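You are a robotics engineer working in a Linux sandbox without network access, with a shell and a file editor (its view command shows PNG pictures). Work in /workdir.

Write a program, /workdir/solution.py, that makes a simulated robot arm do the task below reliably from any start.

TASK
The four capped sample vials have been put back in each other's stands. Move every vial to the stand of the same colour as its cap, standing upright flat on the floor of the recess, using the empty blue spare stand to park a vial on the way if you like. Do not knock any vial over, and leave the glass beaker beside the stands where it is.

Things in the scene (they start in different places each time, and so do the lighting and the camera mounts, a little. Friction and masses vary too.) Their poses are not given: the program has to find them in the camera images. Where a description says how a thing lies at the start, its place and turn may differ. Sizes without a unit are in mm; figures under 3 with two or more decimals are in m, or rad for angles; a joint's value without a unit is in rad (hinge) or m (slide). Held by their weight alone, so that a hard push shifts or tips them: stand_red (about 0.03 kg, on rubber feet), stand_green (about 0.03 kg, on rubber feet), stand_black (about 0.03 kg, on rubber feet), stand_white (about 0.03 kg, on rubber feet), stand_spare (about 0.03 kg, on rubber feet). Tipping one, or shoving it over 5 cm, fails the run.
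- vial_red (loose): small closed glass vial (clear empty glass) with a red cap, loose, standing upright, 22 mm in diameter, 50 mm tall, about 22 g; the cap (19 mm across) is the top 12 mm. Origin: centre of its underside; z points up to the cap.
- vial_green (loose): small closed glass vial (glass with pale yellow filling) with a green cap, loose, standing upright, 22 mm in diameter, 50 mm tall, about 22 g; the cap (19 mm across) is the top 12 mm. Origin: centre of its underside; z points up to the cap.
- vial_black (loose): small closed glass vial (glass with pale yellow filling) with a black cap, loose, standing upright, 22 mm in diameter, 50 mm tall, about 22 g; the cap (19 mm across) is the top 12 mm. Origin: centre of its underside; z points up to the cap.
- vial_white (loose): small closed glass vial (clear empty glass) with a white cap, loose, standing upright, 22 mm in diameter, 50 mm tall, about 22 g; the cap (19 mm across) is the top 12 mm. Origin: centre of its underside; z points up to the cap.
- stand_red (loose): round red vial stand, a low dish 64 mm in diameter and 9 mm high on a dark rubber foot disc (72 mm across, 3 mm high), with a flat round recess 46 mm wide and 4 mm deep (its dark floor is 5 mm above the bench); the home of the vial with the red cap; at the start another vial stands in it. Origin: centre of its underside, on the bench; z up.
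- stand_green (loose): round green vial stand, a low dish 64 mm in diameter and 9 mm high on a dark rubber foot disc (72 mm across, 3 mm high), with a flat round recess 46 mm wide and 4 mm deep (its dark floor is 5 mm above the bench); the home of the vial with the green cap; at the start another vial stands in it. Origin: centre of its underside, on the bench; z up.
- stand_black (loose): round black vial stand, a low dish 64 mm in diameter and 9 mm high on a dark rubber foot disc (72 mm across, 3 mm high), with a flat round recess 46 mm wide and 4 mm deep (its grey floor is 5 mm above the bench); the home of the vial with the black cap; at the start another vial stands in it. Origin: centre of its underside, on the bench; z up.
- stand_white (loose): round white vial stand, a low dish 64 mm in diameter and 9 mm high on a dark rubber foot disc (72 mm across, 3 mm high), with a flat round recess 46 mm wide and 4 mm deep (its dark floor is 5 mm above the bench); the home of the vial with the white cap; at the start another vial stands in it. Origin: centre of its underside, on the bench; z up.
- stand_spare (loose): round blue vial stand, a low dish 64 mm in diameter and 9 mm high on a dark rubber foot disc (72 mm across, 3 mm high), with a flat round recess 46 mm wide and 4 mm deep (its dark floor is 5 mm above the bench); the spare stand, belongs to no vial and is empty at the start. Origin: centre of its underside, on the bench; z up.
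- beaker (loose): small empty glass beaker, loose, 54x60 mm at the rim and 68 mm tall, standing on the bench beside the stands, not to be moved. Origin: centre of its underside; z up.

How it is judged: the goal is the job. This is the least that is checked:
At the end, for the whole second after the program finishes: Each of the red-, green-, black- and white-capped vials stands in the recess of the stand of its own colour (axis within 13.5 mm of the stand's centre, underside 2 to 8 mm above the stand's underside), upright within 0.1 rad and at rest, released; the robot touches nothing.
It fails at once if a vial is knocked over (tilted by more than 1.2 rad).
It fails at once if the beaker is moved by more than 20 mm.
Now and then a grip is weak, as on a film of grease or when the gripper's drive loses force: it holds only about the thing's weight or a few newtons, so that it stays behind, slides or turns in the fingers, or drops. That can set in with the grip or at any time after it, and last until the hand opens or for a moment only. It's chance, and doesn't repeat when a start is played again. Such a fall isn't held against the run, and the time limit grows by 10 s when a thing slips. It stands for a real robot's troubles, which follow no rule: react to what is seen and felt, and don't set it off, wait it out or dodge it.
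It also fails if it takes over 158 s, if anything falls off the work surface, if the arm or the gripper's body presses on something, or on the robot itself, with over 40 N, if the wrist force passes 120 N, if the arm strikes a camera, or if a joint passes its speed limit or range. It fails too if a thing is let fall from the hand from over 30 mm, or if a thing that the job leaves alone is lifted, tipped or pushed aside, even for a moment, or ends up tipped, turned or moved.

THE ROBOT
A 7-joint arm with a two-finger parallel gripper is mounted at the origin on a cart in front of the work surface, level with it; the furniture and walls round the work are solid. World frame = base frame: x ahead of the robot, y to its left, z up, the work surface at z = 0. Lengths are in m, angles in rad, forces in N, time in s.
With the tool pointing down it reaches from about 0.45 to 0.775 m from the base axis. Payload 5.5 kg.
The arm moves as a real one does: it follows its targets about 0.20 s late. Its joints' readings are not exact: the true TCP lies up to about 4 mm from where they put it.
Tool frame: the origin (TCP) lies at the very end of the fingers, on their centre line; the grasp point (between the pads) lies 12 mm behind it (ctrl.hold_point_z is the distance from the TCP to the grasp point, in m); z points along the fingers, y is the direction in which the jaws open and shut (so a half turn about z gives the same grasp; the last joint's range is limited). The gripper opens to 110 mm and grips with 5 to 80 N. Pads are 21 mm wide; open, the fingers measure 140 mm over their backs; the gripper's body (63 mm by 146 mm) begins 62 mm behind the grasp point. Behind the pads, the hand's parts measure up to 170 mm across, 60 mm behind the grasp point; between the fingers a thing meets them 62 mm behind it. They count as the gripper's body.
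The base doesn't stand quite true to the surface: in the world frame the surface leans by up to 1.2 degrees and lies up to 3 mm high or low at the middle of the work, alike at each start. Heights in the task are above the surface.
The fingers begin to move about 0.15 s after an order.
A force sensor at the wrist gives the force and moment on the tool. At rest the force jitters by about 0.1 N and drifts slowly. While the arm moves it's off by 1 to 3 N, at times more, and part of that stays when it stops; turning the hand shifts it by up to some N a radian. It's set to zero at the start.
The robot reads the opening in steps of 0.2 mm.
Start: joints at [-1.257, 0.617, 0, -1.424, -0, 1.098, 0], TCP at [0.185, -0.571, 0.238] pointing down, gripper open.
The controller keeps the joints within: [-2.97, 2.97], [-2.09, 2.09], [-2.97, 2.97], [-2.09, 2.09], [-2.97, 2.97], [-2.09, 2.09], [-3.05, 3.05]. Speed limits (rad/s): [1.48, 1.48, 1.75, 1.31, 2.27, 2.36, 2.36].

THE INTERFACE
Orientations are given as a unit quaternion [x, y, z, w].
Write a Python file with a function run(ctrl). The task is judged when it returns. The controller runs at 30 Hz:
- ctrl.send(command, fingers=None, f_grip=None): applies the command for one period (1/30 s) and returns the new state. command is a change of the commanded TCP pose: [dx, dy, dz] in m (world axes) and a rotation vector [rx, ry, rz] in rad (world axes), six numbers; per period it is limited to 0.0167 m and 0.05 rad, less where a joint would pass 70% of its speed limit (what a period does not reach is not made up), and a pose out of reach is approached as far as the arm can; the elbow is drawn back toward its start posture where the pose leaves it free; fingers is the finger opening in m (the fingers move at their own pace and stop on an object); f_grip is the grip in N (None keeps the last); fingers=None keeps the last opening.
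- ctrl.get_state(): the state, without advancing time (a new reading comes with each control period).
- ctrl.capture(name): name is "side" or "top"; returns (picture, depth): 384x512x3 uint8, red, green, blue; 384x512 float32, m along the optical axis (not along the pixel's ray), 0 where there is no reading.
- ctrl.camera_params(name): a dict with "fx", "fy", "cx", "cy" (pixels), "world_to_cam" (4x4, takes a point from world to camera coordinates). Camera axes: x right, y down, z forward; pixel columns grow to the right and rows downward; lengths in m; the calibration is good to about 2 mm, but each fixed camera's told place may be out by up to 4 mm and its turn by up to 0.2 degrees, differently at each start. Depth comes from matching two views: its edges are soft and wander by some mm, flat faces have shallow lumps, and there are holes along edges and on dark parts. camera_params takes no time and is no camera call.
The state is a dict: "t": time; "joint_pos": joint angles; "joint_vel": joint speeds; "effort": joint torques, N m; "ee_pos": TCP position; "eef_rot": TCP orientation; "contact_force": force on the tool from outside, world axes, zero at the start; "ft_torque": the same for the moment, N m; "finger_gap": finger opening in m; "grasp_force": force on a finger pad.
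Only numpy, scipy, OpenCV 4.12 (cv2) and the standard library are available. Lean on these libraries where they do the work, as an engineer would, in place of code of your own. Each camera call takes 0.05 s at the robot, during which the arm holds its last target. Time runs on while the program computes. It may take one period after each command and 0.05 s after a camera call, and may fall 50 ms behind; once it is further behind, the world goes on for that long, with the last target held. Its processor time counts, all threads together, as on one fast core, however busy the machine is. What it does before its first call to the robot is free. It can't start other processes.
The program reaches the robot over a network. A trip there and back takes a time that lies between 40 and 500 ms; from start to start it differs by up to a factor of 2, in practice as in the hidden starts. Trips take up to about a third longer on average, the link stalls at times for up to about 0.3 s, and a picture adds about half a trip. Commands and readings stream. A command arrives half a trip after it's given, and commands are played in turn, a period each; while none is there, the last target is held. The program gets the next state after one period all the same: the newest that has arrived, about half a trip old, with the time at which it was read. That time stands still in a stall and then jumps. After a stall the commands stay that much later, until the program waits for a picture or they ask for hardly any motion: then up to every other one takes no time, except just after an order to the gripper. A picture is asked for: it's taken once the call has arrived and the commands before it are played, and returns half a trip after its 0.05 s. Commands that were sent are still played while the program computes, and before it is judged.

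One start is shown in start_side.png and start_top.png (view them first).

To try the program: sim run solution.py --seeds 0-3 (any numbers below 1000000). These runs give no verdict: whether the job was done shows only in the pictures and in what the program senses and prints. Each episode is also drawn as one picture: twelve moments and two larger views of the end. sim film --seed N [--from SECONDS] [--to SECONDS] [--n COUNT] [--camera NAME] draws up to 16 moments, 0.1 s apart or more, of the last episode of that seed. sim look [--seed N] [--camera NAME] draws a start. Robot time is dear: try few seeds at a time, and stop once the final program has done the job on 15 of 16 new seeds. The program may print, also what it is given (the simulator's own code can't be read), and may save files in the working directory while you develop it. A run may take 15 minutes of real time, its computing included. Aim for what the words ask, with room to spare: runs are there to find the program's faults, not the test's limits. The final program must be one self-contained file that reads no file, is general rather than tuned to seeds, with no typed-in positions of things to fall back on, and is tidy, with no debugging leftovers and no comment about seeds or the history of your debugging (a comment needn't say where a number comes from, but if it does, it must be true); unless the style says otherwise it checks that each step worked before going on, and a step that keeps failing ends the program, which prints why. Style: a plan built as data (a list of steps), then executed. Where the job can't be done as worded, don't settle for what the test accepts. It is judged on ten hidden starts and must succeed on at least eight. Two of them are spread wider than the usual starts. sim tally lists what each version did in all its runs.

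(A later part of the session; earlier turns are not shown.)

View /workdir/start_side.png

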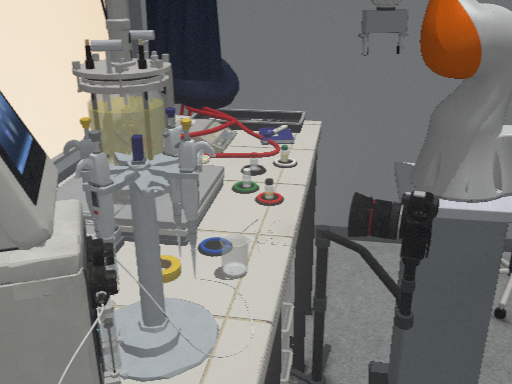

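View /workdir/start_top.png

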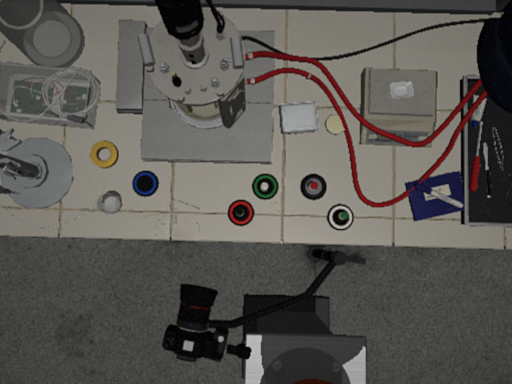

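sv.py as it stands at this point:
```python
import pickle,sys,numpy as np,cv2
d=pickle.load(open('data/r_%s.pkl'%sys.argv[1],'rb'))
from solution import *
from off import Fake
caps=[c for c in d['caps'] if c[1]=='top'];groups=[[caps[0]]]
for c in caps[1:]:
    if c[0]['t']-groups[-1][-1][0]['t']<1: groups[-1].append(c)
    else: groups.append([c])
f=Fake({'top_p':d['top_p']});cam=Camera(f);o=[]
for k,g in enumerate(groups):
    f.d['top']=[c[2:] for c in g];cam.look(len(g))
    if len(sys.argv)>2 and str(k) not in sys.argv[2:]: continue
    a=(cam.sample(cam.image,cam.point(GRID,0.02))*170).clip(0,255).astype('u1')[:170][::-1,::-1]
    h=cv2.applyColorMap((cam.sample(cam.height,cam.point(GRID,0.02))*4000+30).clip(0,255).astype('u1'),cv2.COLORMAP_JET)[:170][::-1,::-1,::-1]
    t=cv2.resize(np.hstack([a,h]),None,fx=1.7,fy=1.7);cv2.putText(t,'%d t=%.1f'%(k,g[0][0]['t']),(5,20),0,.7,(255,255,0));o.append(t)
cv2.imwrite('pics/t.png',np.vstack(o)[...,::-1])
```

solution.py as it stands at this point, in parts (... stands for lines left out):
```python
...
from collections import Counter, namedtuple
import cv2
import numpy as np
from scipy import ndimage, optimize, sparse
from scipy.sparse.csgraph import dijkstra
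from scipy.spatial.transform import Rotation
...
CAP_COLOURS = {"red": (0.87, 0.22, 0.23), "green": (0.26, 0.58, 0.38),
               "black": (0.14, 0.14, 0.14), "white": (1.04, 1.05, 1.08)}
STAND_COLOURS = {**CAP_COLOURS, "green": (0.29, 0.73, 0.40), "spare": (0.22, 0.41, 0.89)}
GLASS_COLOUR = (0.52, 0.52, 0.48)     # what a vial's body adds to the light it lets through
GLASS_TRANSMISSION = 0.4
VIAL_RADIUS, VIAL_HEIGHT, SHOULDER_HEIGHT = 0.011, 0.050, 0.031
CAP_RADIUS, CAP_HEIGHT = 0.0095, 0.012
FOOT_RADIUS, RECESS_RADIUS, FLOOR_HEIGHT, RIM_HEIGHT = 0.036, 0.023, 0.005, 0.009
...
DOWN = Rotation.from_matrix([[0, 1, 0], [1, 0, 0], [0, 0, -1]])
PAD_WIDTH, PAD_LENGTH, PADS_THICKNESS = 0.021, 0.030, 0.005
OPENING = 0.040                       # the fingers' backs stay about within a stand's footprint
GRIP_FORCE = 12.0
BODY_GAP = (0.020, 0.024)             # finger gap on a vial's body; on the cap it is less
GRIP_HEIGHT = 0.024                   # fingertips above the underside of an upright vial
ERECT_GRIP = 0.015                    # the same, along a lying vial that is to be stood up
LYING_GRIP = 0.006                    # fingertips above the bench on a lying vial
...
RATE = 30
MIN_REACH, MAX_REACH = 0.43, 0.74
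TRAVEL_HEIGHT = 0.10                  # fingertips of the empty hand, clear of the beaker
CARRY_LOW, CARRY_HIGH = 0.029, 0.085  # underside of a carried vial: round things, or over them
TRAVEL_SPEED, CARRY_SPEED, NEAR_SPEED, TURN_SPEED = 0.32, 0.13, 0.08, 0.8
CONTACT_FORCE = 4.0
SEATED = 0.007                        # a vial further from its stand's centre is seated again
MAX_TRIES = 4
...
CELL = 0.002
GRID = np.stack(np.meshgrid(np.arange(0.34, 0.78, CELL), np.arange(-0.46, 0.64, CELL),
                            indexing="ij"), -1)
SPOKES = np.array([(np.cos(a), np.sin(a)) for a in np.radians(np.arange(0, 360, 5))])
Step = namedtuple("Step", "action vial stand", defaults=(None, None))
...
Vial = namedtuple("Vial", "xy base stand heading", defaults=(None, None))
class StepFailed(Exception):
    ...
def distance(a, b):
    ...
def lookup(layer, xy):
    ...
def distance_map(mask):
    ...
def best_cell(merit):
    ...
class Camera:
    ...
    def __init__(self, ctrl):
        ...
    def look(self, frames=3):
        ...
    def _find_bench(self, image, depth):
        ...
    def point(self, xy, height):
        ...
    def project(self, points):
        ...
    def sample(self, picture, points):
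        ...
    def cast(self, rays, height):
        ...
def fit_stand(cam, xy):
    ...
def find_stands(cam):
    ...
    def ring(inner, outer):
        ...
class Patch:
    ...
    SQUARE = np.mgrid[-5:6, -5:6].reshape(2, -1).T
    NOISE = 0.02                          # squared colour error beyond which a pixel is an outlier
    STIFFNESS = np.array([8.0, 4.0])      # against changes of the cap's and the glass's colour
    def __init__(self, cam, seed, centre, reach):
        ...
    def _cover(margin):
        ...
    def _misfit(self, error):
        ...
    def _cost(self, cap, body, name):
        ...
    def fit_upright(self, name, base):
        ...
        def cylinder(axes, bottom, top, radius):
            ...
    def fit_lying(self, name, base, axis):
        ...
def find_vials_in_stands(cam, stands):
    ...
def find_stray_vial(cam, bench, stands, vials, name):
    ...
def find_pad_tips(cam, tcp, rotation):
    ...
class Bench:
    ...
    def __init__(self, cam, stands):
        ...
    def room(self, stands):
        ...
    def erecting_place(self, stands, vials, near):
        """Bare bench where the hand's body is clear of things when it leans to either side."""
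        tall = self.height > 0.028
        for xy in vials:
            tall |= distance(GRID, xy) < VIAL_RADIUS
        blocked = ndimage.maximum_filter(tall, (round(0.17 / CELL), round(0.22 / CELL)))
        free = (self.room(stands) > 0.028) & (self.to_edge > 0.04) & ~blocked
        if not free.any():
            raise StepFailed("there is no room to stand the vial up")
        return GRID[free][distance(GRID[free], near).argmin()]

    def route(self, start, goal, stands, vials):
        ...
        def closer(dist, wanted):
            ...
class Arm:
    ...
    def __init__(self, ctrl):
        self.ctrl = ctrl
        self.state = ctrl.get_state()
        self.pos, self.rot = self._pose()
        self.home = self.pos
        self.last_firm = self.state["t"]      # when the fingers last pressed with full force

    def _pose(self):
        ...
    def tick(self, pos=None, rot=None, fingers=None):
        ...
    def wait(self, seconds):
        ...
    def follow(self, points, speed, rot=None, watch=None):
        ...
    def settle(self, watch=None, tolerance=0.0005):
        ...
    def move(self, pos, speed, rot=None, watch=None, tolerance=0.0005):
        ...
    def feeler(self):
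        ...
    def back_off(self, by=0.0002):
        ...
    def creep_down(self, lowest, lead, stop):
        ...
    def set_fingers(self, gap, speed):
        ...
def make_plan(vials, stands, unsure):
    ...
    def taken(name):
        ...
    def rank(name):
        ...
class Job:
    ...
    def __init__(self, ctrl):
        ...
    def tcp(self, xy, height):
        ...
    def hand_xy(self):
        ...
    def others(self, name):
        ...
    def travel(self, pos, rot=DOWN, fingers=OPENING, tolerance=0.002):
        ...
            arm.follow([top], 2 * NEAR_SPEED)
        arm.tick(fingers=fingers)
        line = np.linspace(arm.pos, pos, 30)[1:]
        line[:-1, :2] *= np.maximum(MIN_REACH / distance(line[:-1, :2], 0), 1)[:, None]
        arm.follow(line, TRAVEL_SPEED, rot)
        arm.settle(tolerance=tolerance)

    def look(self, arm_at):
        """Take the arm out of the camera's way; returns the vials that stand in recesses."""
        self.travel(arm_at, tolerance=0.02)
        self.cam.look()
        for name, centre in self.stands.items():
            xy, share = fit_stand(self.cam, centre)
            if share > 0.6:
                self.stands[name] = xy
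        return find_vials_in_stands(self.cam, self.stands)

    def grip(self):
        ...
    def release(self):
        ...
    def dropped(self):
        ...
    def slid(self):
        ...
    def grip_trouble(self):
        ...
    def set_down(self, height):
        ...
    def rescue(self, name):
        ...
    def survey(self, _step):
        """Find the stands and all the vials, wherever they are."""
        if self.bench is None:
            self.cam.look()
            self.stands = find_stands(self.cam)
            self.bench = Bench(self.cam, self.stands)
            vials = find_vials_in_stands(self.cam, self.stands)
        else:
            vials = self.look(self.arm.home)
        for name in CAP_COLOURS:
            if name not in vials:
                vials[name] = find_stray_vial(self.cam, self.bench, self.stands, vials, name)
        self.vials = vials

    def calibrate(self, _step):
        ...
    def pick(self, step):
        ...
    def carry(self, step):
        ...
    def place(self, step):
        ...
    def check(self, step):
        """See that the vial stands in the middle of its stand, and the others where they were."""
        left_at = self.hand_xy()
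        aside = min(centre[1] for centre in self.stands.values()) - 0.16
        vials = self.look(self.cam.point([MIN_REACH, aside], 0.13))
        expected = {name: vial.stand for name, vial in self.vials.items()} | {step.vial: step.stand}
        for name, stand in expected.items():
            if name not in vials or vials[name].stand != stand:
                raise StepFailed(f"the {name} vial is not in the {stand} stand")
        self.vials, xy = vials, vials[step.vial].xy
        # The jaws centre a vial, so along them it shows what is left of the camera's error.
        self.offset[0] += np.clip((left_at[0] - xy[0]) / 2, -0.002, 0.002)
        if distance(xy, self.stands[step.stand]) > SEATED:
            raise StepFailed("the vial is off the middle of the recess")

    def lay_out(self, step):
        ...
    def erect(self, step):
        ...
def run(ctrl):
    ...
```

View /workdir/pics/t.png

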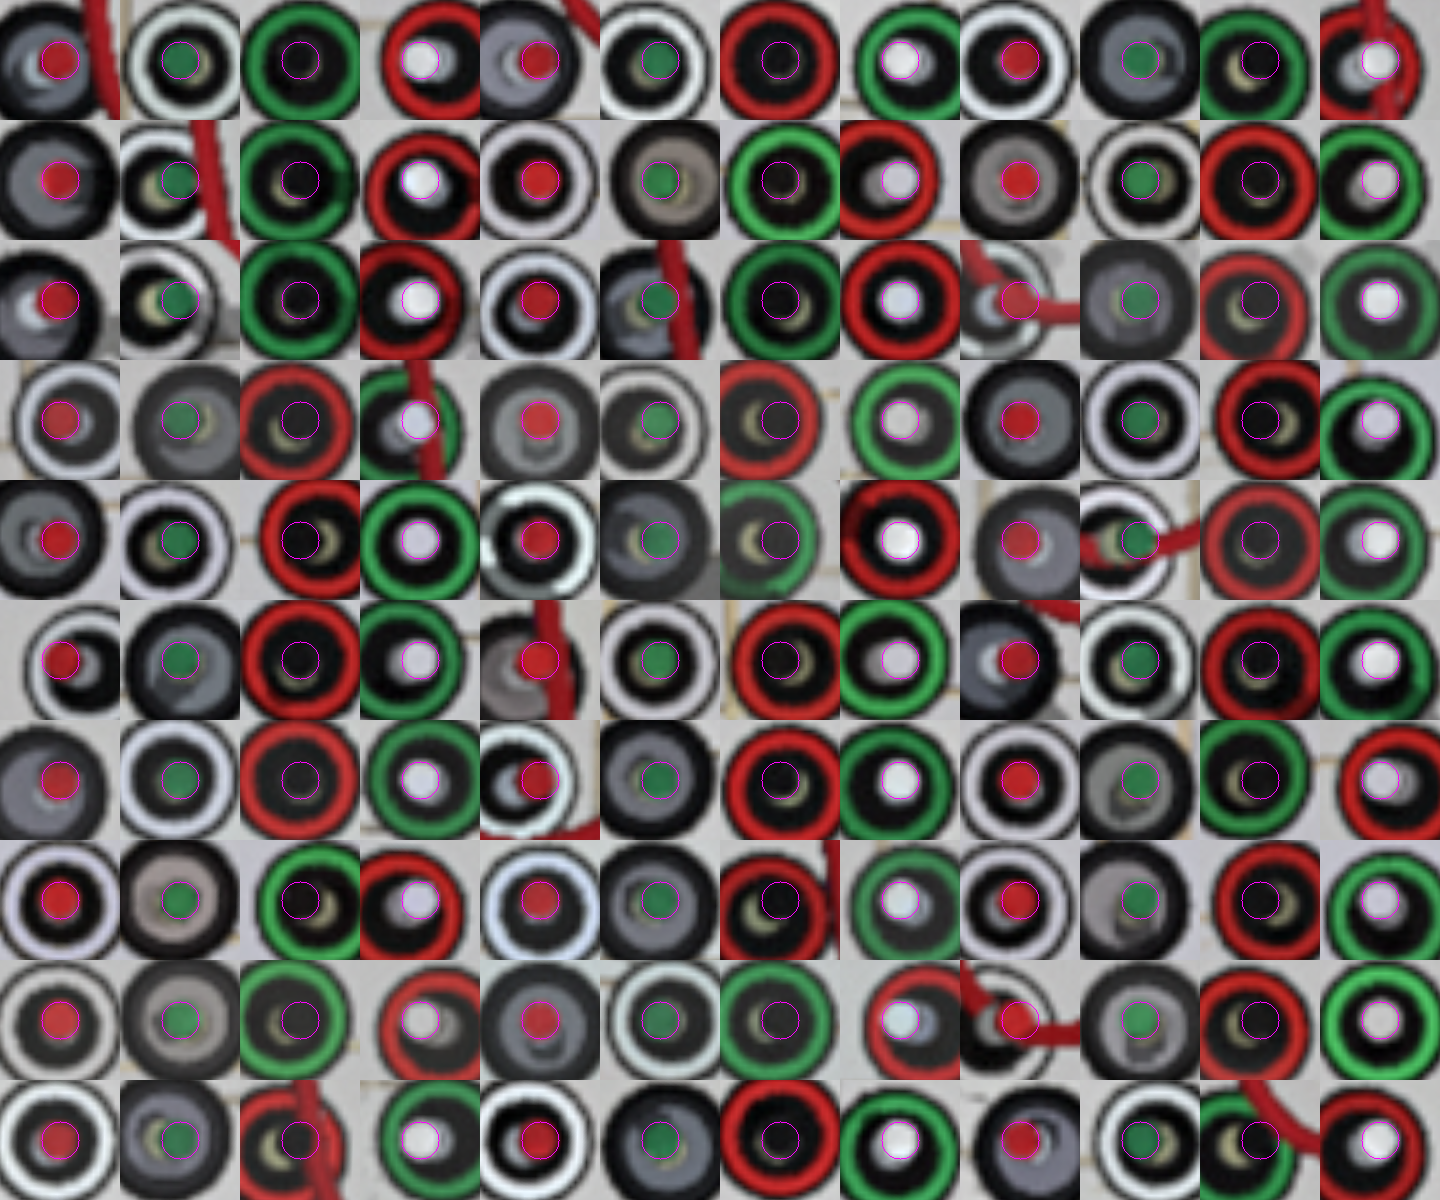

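```bash
cd /workdir; python3 - <<'E'
s=open('solution.py').read()
s=s.replace('''        blocked = ndimage.maximum_filter(tall, (round(0.17 / CELL), round(0.22 / CELL)))
''','''        blocked = np.zeros_like(tall)
        for things, swept in ((tall, (0.17, 0.22)), (self.height > 0.075, (0.28, 0.64))):
            blocked |= ndimage.maximum_filter(things, [round(size / CELL) for size in swept])
''').replace("where the hand's body is clear of things when it leans to either side","where the hand's body, and above it the wrist, can lean to either side")
open('solution.py','w').write(s)
E
python3 off2.py | grep -c None
cat > tail_top.py <<'E'

_carry=Job.carry;_done=[]
def carry(job,step):
    rng=np.random.default_rng(int(abs(job.cam.pos[0])*1e6)+len(_done))
    if len(_done)>=NFAULT or step.vial in _done or (ONLY and step.vial not in ONLY): return _carry(job,step)
    _done.append(step.vial);arm=job.arm
    path,h=job.bench.route(job.hand_xy(),job.stands[step.stand],job.stands,[v.xy for v in job.others(step.vial)])
    ok=np.min([distance(path,v.xy) for v in job.others(step.vial)],0)>.09
    xy=path[ok][rng.integers(ok.sum())]
    arm.move(job.tcp(job.hand_xy(),.11),.1,tolerance=.01)
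    rot=Rotation.from_euler('z',rng.uniform(-.5,2.5))*Rotation.from_euler('x',.6*rng.choice([-1,1]))*DOWN
    arm.move(job.tcp(xy,.11),.25,rot,tolerance=.01)
    arm.move(job.tcp(xy,.040),.1);job.release();arm.wait(.5)
    raise StepFailed('INJECTED topple at %s'%xy.round(3))
Job.carry=carry
E
cat solution.py tail_top.py tail_dbg.py > dbg.py; printf "VERBOSE=0\nNFAULT=1\nONLY=()\n" >> dbg.py; sim run dbg.py --seeds 12-15
```

```text
4
seed 12: ran (149.78 s, 3.57 s of it while the program computed)
  peaks (forces smoothed over 0.04 s; joint_speed as a share of its limit): {'wrist_N': 25.11, 'joint_speed': 0.7}
  printed:
    16.3 s: 'carry white spare' failed: INJECTED topple at [ 0.589 -0.128]
    147.7 s: every vial is in its own stand; mm off centre: red 0.4, green 1.3, black 0.6, white 1.5
    id 144532 | 0.0-4.3 calibrate  off [-0.9 -3.8] | 20.5-39.3 lay_out white  | 39.3-55.8 erect white  | 67.0-69.0 check white spare off [-0.1 -3.8] err [-1.6  1.9] | 81.3-84.0 check green green off [ 0.4 -3.8] err [-0.9  0.9] | 96.4-100.0 check white white off [ 0.8 -3.8] err [-0.8 -1.2] | 113.4-115.4 check red spare off [ 0.7 -3.8] err [ 0.4 -0.6] | 127.3-130.5 check black black off [ 1.  -3.8] err [-0.7  0. ] | 144.0-147.7 check red red off [ 1.1 -3.8] err [-0.3 -0.2]
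seed 13: ran (130.27 s, 3.18 s of it while the program computed)
  peaks (forces smoothed over 0.04 s; joint_speed as a share of its limit): {'wrist_N': 24.68, 'joint_speed': 0.7}
  printed:
    17.0 s: 'carry white spare' failed: INJECTED topple at [0.524 0.364]
    128.2 s: every vial is in its own stand; mm off centre: red 0.8, green 1.5, black 0.9, white 0.3
    id 180933 | 0.0-4.2 calibrate  off [-2.5 -0.9] | 21.8-39.9 lay_out white  | 39.9-58.4 erect white  | 70.5-73.9 check white spare off [-1.4 -0.9] err [-2.1  0. ] | 85.9-89.3 check green green off [-0.7 -0.9] err [-1.4  0.4] | 98.7-100.7 check black black off [-1.  -0.9] err [0.7 0.4] | 110.8-112.8 check red red off [-1.2 -0.9] err [ 0.3 -0.8] | 125.8-128.2 check white white off [-1.2 -0.9] err [-0.1  0.2]
seed 14: ran (23.72 s, 1.86 s of it while the program computed)
  peaks (forces smoothed over 0.04 s; joint_speed as a share of its limit): {'wrist_N': 2.18, 'joint_speed': 0.67}
  printed:
    13.9 s: 'carry green spare' failed: INJECTED topple at [0.525 0.296]
    18.2 s: 'survey' failed: the green vial is not to be seen
    19.4 s: 'survey' failed: the green vial is not to be seen
    20.6 s: 'survey' failed: the green vial is not to be seen
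    21.7 s: 'survey' failed: the green vial is not to be seen
    Giving up: 'survey' has failed 4 times.
    id 180944 | 0.0-4.3 calibrate  off [ 0.8 -5.5]
seed 15: ran (146.03 s, 3.57 s of it while the program computed)
  peaks (forces smoothed over 0.04 s; joint_speed as a share of its limit): {'wrist_N': 22.2, 'joint_speed': 0.7}
  printed:
    15.2 s: 'carry green spare' failed: INJECTED topple at [0.492 0.32 ]
    144.0 s: every vial is in its own stand; mm off centre: red 1.0, green 0.6, black 1.8, white 1.0
    id 175184 | 0.0-4.5 calibrate  off [-0.  -3.3] | 22.1-40.0 lay_out green  | 40.0-56.1 erect green  | 69.0-71.9 check green spare off [ 1.6 -3.3] err [-3.3  0.8] | 84.6-87.3 check black black off [ 2.3 -3.3] err [-1.5  1.4] | 99.7-101.7 check green green off [ 2.  -3.3] err [0.7 0.1] | 112.4-115.4 check white spare off [ 2.4 -3.3] err [-0.9  0. ] | 126.8-130.2 check red red off [ 2.7 -3.3] err [-0.5  0.3] | 141.6-144.0 check white white off [ 2.2 -3.3] err [0.9 0.4]
seed 12 drawn, picture: /workdir/pics/film_54_12.png
seed 13 drawn, picture: /workdir/pics/film_54_13.png
seed 14 drawn, picture: /workdir/pics/film_54_14.png
seed 15 drawn, picture: /workdir/pics/film_54_15.png
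4 run
```

```bash
cd /workdir; python3 off2.py | grep None; python3 sv.py 180944; sim film --seed 13 --from 24 --to 56 --n 16 --camera side
```

View /workdir/pics/t.png

```text
white Vial(xy=array([0.54143658, 0.28565068]), base=0.0, stand=None, heading=np.float64(5.350158879977707)) 0.2456521987915039
black Vial(xy=array([ 0.45148336, -0.01234488]), base=0.0, stand=None, heading=np.float64(4.790796272276658)) 0.24481415748596191
red Vial(xy=array([ 0.44044618, -0.13654328]), base=0.0, stand=None, heading=np.float64(1.7068262935182328)) 0.25919580459594727
green Vial(xy=array([ 0.6390471 , -0.17937842]), base=0.0, stand=None, heading=np.float64(1.001238786930142)) 0.256572961807251
picture: /workdir/pics/part_1_13.png
```

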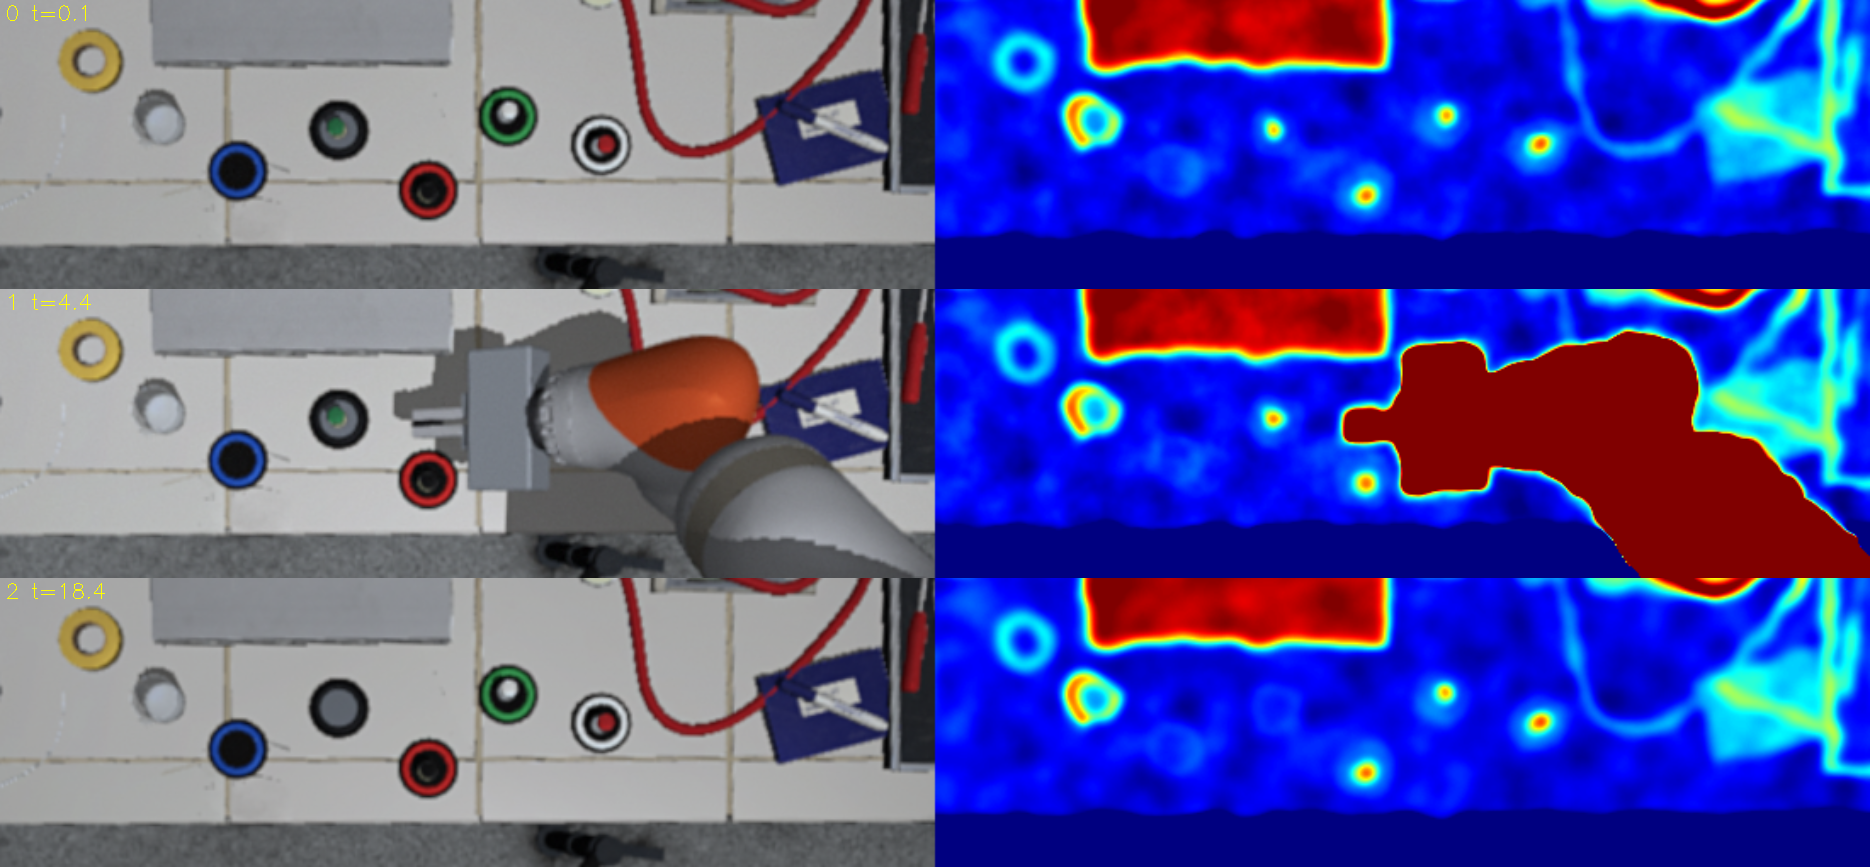

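```bash
cd /workdir; sim film --seed 14 --from 12.8 --to 18 --n 12 --camera side
```

View /workdir/pics/part_1_13.png

View /workdir/pics/part_2_14.png

```text
picture: /workdir/pics/part_2_14.png
```

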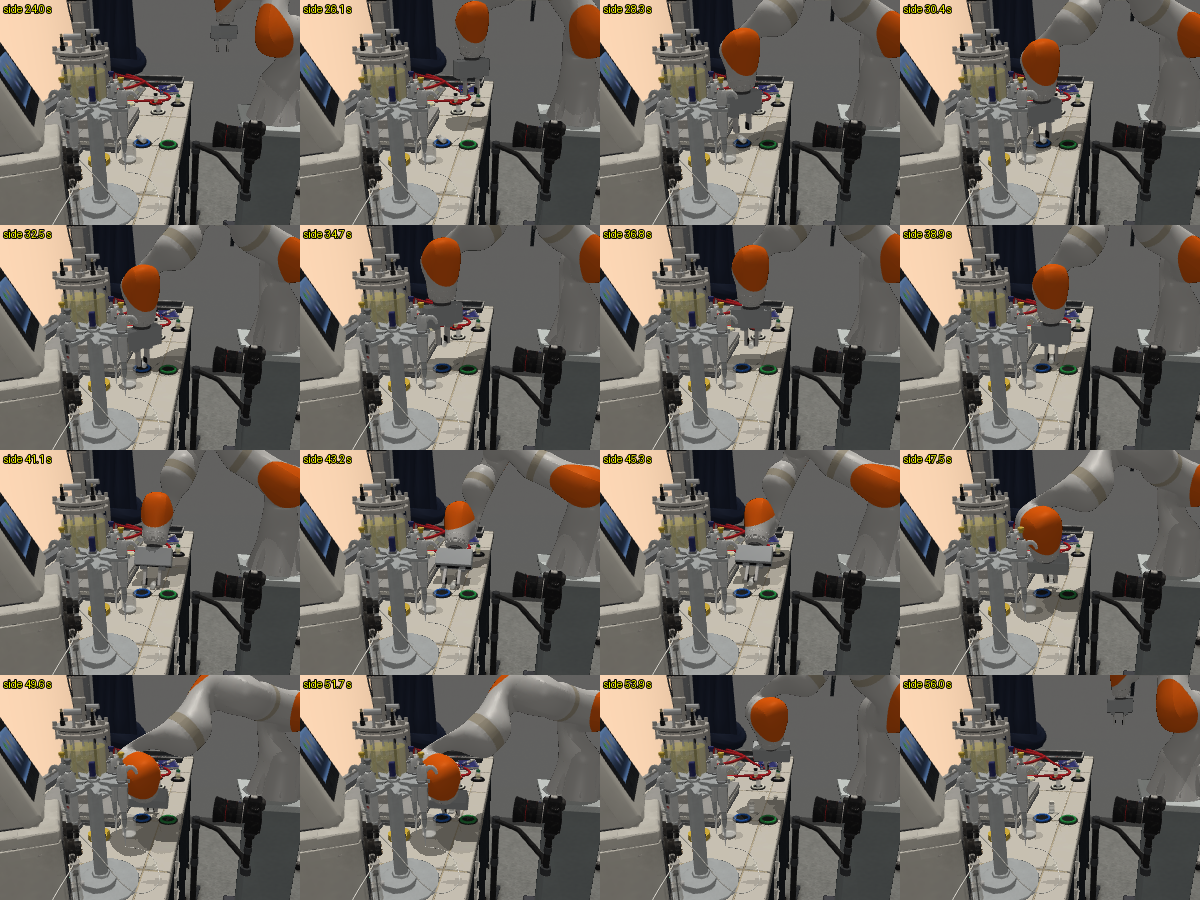

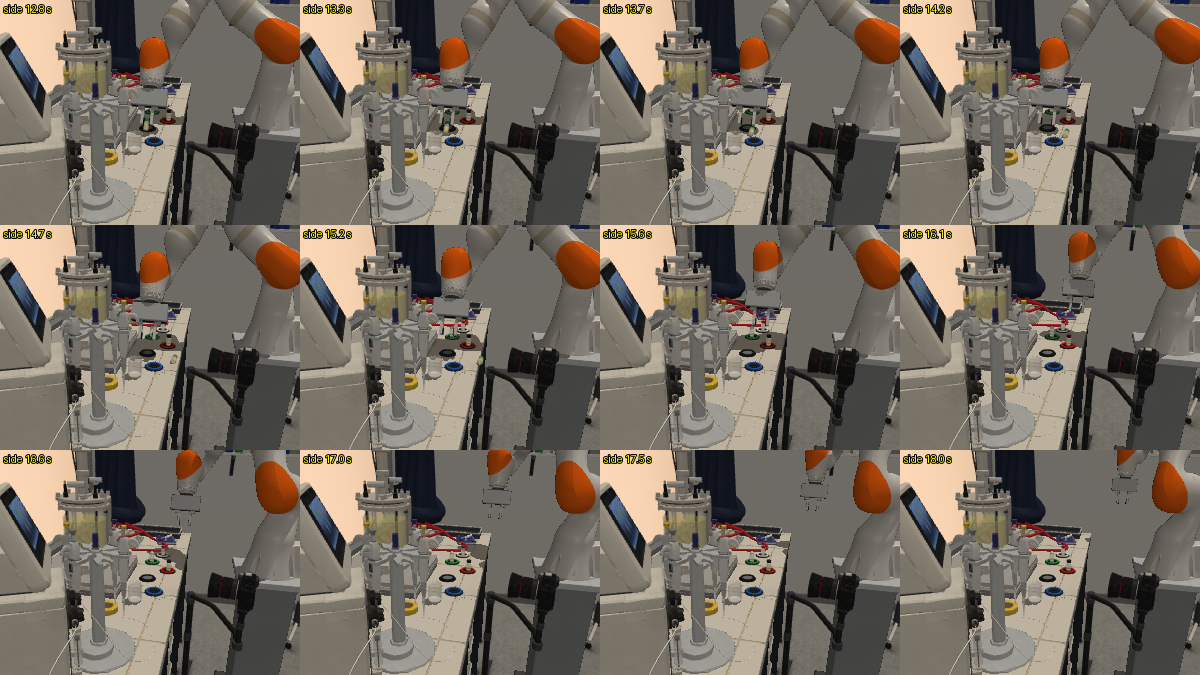

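```bash
cd /workdir; python3 - <<'E'
s=open('solution.py').read()
s=s.replace('''    def look(self, arm_at):
        """Take the arm out of the camera's way; returns the vials that stand in recesses."""
        self.travel(arm_at, tolerance=0.02)
''','''    def look(self):
        """Take the arm aside, out of the camera's way; returns the vials that stand in recesses."""
        aside = min(xy[1] for xy in (self.arm.pos, *self.stands.values())) - 0.16
        self.travel(self.cam.point([MIN_REACH, max(aside, GRID[0, 0, 1] - 0.08)], 0.13), tolerance=0.02)
''').replace("self.look(self.arm.home)","self.look()").replace("        self.home = self.pos\n","")
s=s.replace('''        aside = min(centre[1] for centre in self.stands.values()) - 0.16
        vials = self.look(self.cam.point([MIN_REACH, aside], 0.13))
''','''        vials = self.look()
''')
open('solution.py','w').write(s)
E
cat > tail_drop.py <<'E'

_carry=Job.carry;_n=[0];_inj={'at':-99,'k':0,'len':0}
_tick=Arm.tick
def tick(arm,pos=None,rot=None,fingers=None):
    _inj['k']+=1;k=_inj['k']-_inj['at']
    if 0<=k<_inj['len']:
        fingers=_inj['gap']
        if k==0: print('  inject len %d at'%_inj['len'],arm.pos.round(3),round(arm.state['t'],1))
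    elif k==_inj['len']: fingers=0.
    _tick(arm,pos,rot,fingers)
Arm.tick=tick
def carry(job,step):
    _n[0]+=1
    rng=np.random.default_rng(int(abs(job.cam.pos[0])*1e6)+_n[0])
    if _n[0] in WHICH:
        T=1.+distance(job.hand_xy(),job.stands[step.stand])/.13
        _inj.update(at=_inj['k']+int(30*rng.uniform(.1,1)*T),len=int(rng.choice(LENS)),gap=.0235)
    _carry(job,step)
Job.carry=carry
E
cat solution.py tail_drop.py tail_dbg.py > dbg.py; printf "VERBOSE=0\nWHICH=(1,3,5,7)\nLENS=(1,2,3,8)\n" >> dbg.py; sim run dbg.py --seeds 16-19 | grep -v drawn
```

```text
seed 16: stopped at 11.22 s: the program stopped with an error, or used up its computing time (11.22 s, 0.53 s of it while the program computed)
  peaks (forces smoothed over 0.04 s; joint_speed as a share of its limit): {'wrist_N': 2.12, 'joint_speed': 0.7}
  printed:
    Traceback (most recent call last):
      File "/workdir/dbg.py", line 853, in run
        try: _run(r)
             ~~~~^^^
      File "/workdir/dbg.py", line 795, in run
        getattr(job, step.action)(step)
        ~~~~~~~~~~~~~~~~~~~~~~~~~^^^^^^
      File "/workdir/dbg.py", line 841, in g
        try: return f(self,*a)
                    ~^^^^^^^^^
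      File "/workdir/dbg.py", line 820, in carry
        _n[0]+=1
    TypeError: can only concatenate str (not "int") to str
    id 168482 | 0.0-4.5 calibrate  off [0.8 3.3]
seed 17: stopped at 9.06 s: the program stopped with an error, or used up its computing time (9.06 s, 0.55 s of it while the program computed)
  peaks (forces smoothed over 0.04 s; joint_speed as a share of its limit): {'wrist_N': 2.13, 'joint_speed': 0.66}
  printed:
    Traceback (most recent call last):
      File "/workdir/dbg.py", line 853, in run
        try: _run(r)
             ~~~~^^^
      File "/workdir/dbg.py", line 795, in run
        getattr(job, step.action)(step)
        ~~~~~~~~~~~~~~~~~~~~~~~~~^^^^^^
      File "/workdir/dbg.py", line 841, in g
        try: return f(self,*a)
                    ~^^^^^^^^^
      File "/workdir/dbg.py", line 820, in carry
        _n[0]+=1
    TypeError: can only concatenate str (not "int") to str
    id 178063 | 0.0-4.3 calibrate  off [ 2.3 -3. ]
seed 18: stopped at 9.24 s: the program stopped with an error, or used up its computing time (9.24 s, 0.55 s of it while the program computed)
  peaks (forces smoothed over 0.04 s; joint_speed as a share of its limit): {'wrist_N': 2.91, 'joint_speed': 0.39}
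  printed:
    Traceback (most recent call last):
      File "/workdir/dbg.py", line 853, in run
        try: _run(r)
             ~~~~^^^
      File "/workdir/dbg.py", line 795, in run
        getattr(job, step.action)(step)
        ~~~~~~~~~~~~~~~~~~~~~~~~~^^^^^^
      File "/workdir/dbg.py", line 841, in g
        try: return f(self,*a)
                    ~^^^^^^^^^
      File "/workdir/dbg.py", line 820, in carry
        _n[0]+=1
    TypeError: can only concatenate str (not "int") to str
    id 182028 | 0.0-4.5 calibrate  off [-2.3 -4.2]
seed 19: stopped at 8.97 s: the program stopped with an error, or used up its computing time (8.97 s, 0.56 s of it while the program computed)
  peaks (forces smoothed over 0.04 s; joint_speed as a share of its limit): {'wrist_N': 2.17, 'joint_speed': 0.6}
  printed:
    Traceback (most recent call last):
      File "/workdir/dbg.py", line 853, in run
        try: _run(r)
             ~~~~^^^
      File "/workdir/dbg.py", line 795, in run
        getattr(job, step.action)(step)
        ~~~~~~~~~~~~~~~~~~~~~~~~~^^^^^^
      File "/workdir/dbg.py", line 841, in g
        try: return f(self,*a)
                    ~^^^^^^^^^
      File "/workdir/dbg.py", line 820, in carry
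        _n[0]+=1
    TypeError: can only concatenate str (not "int") to str
    id 173183 | 0.0-4.3 calibrate  off [-2.3 -6.8]
4 run
```

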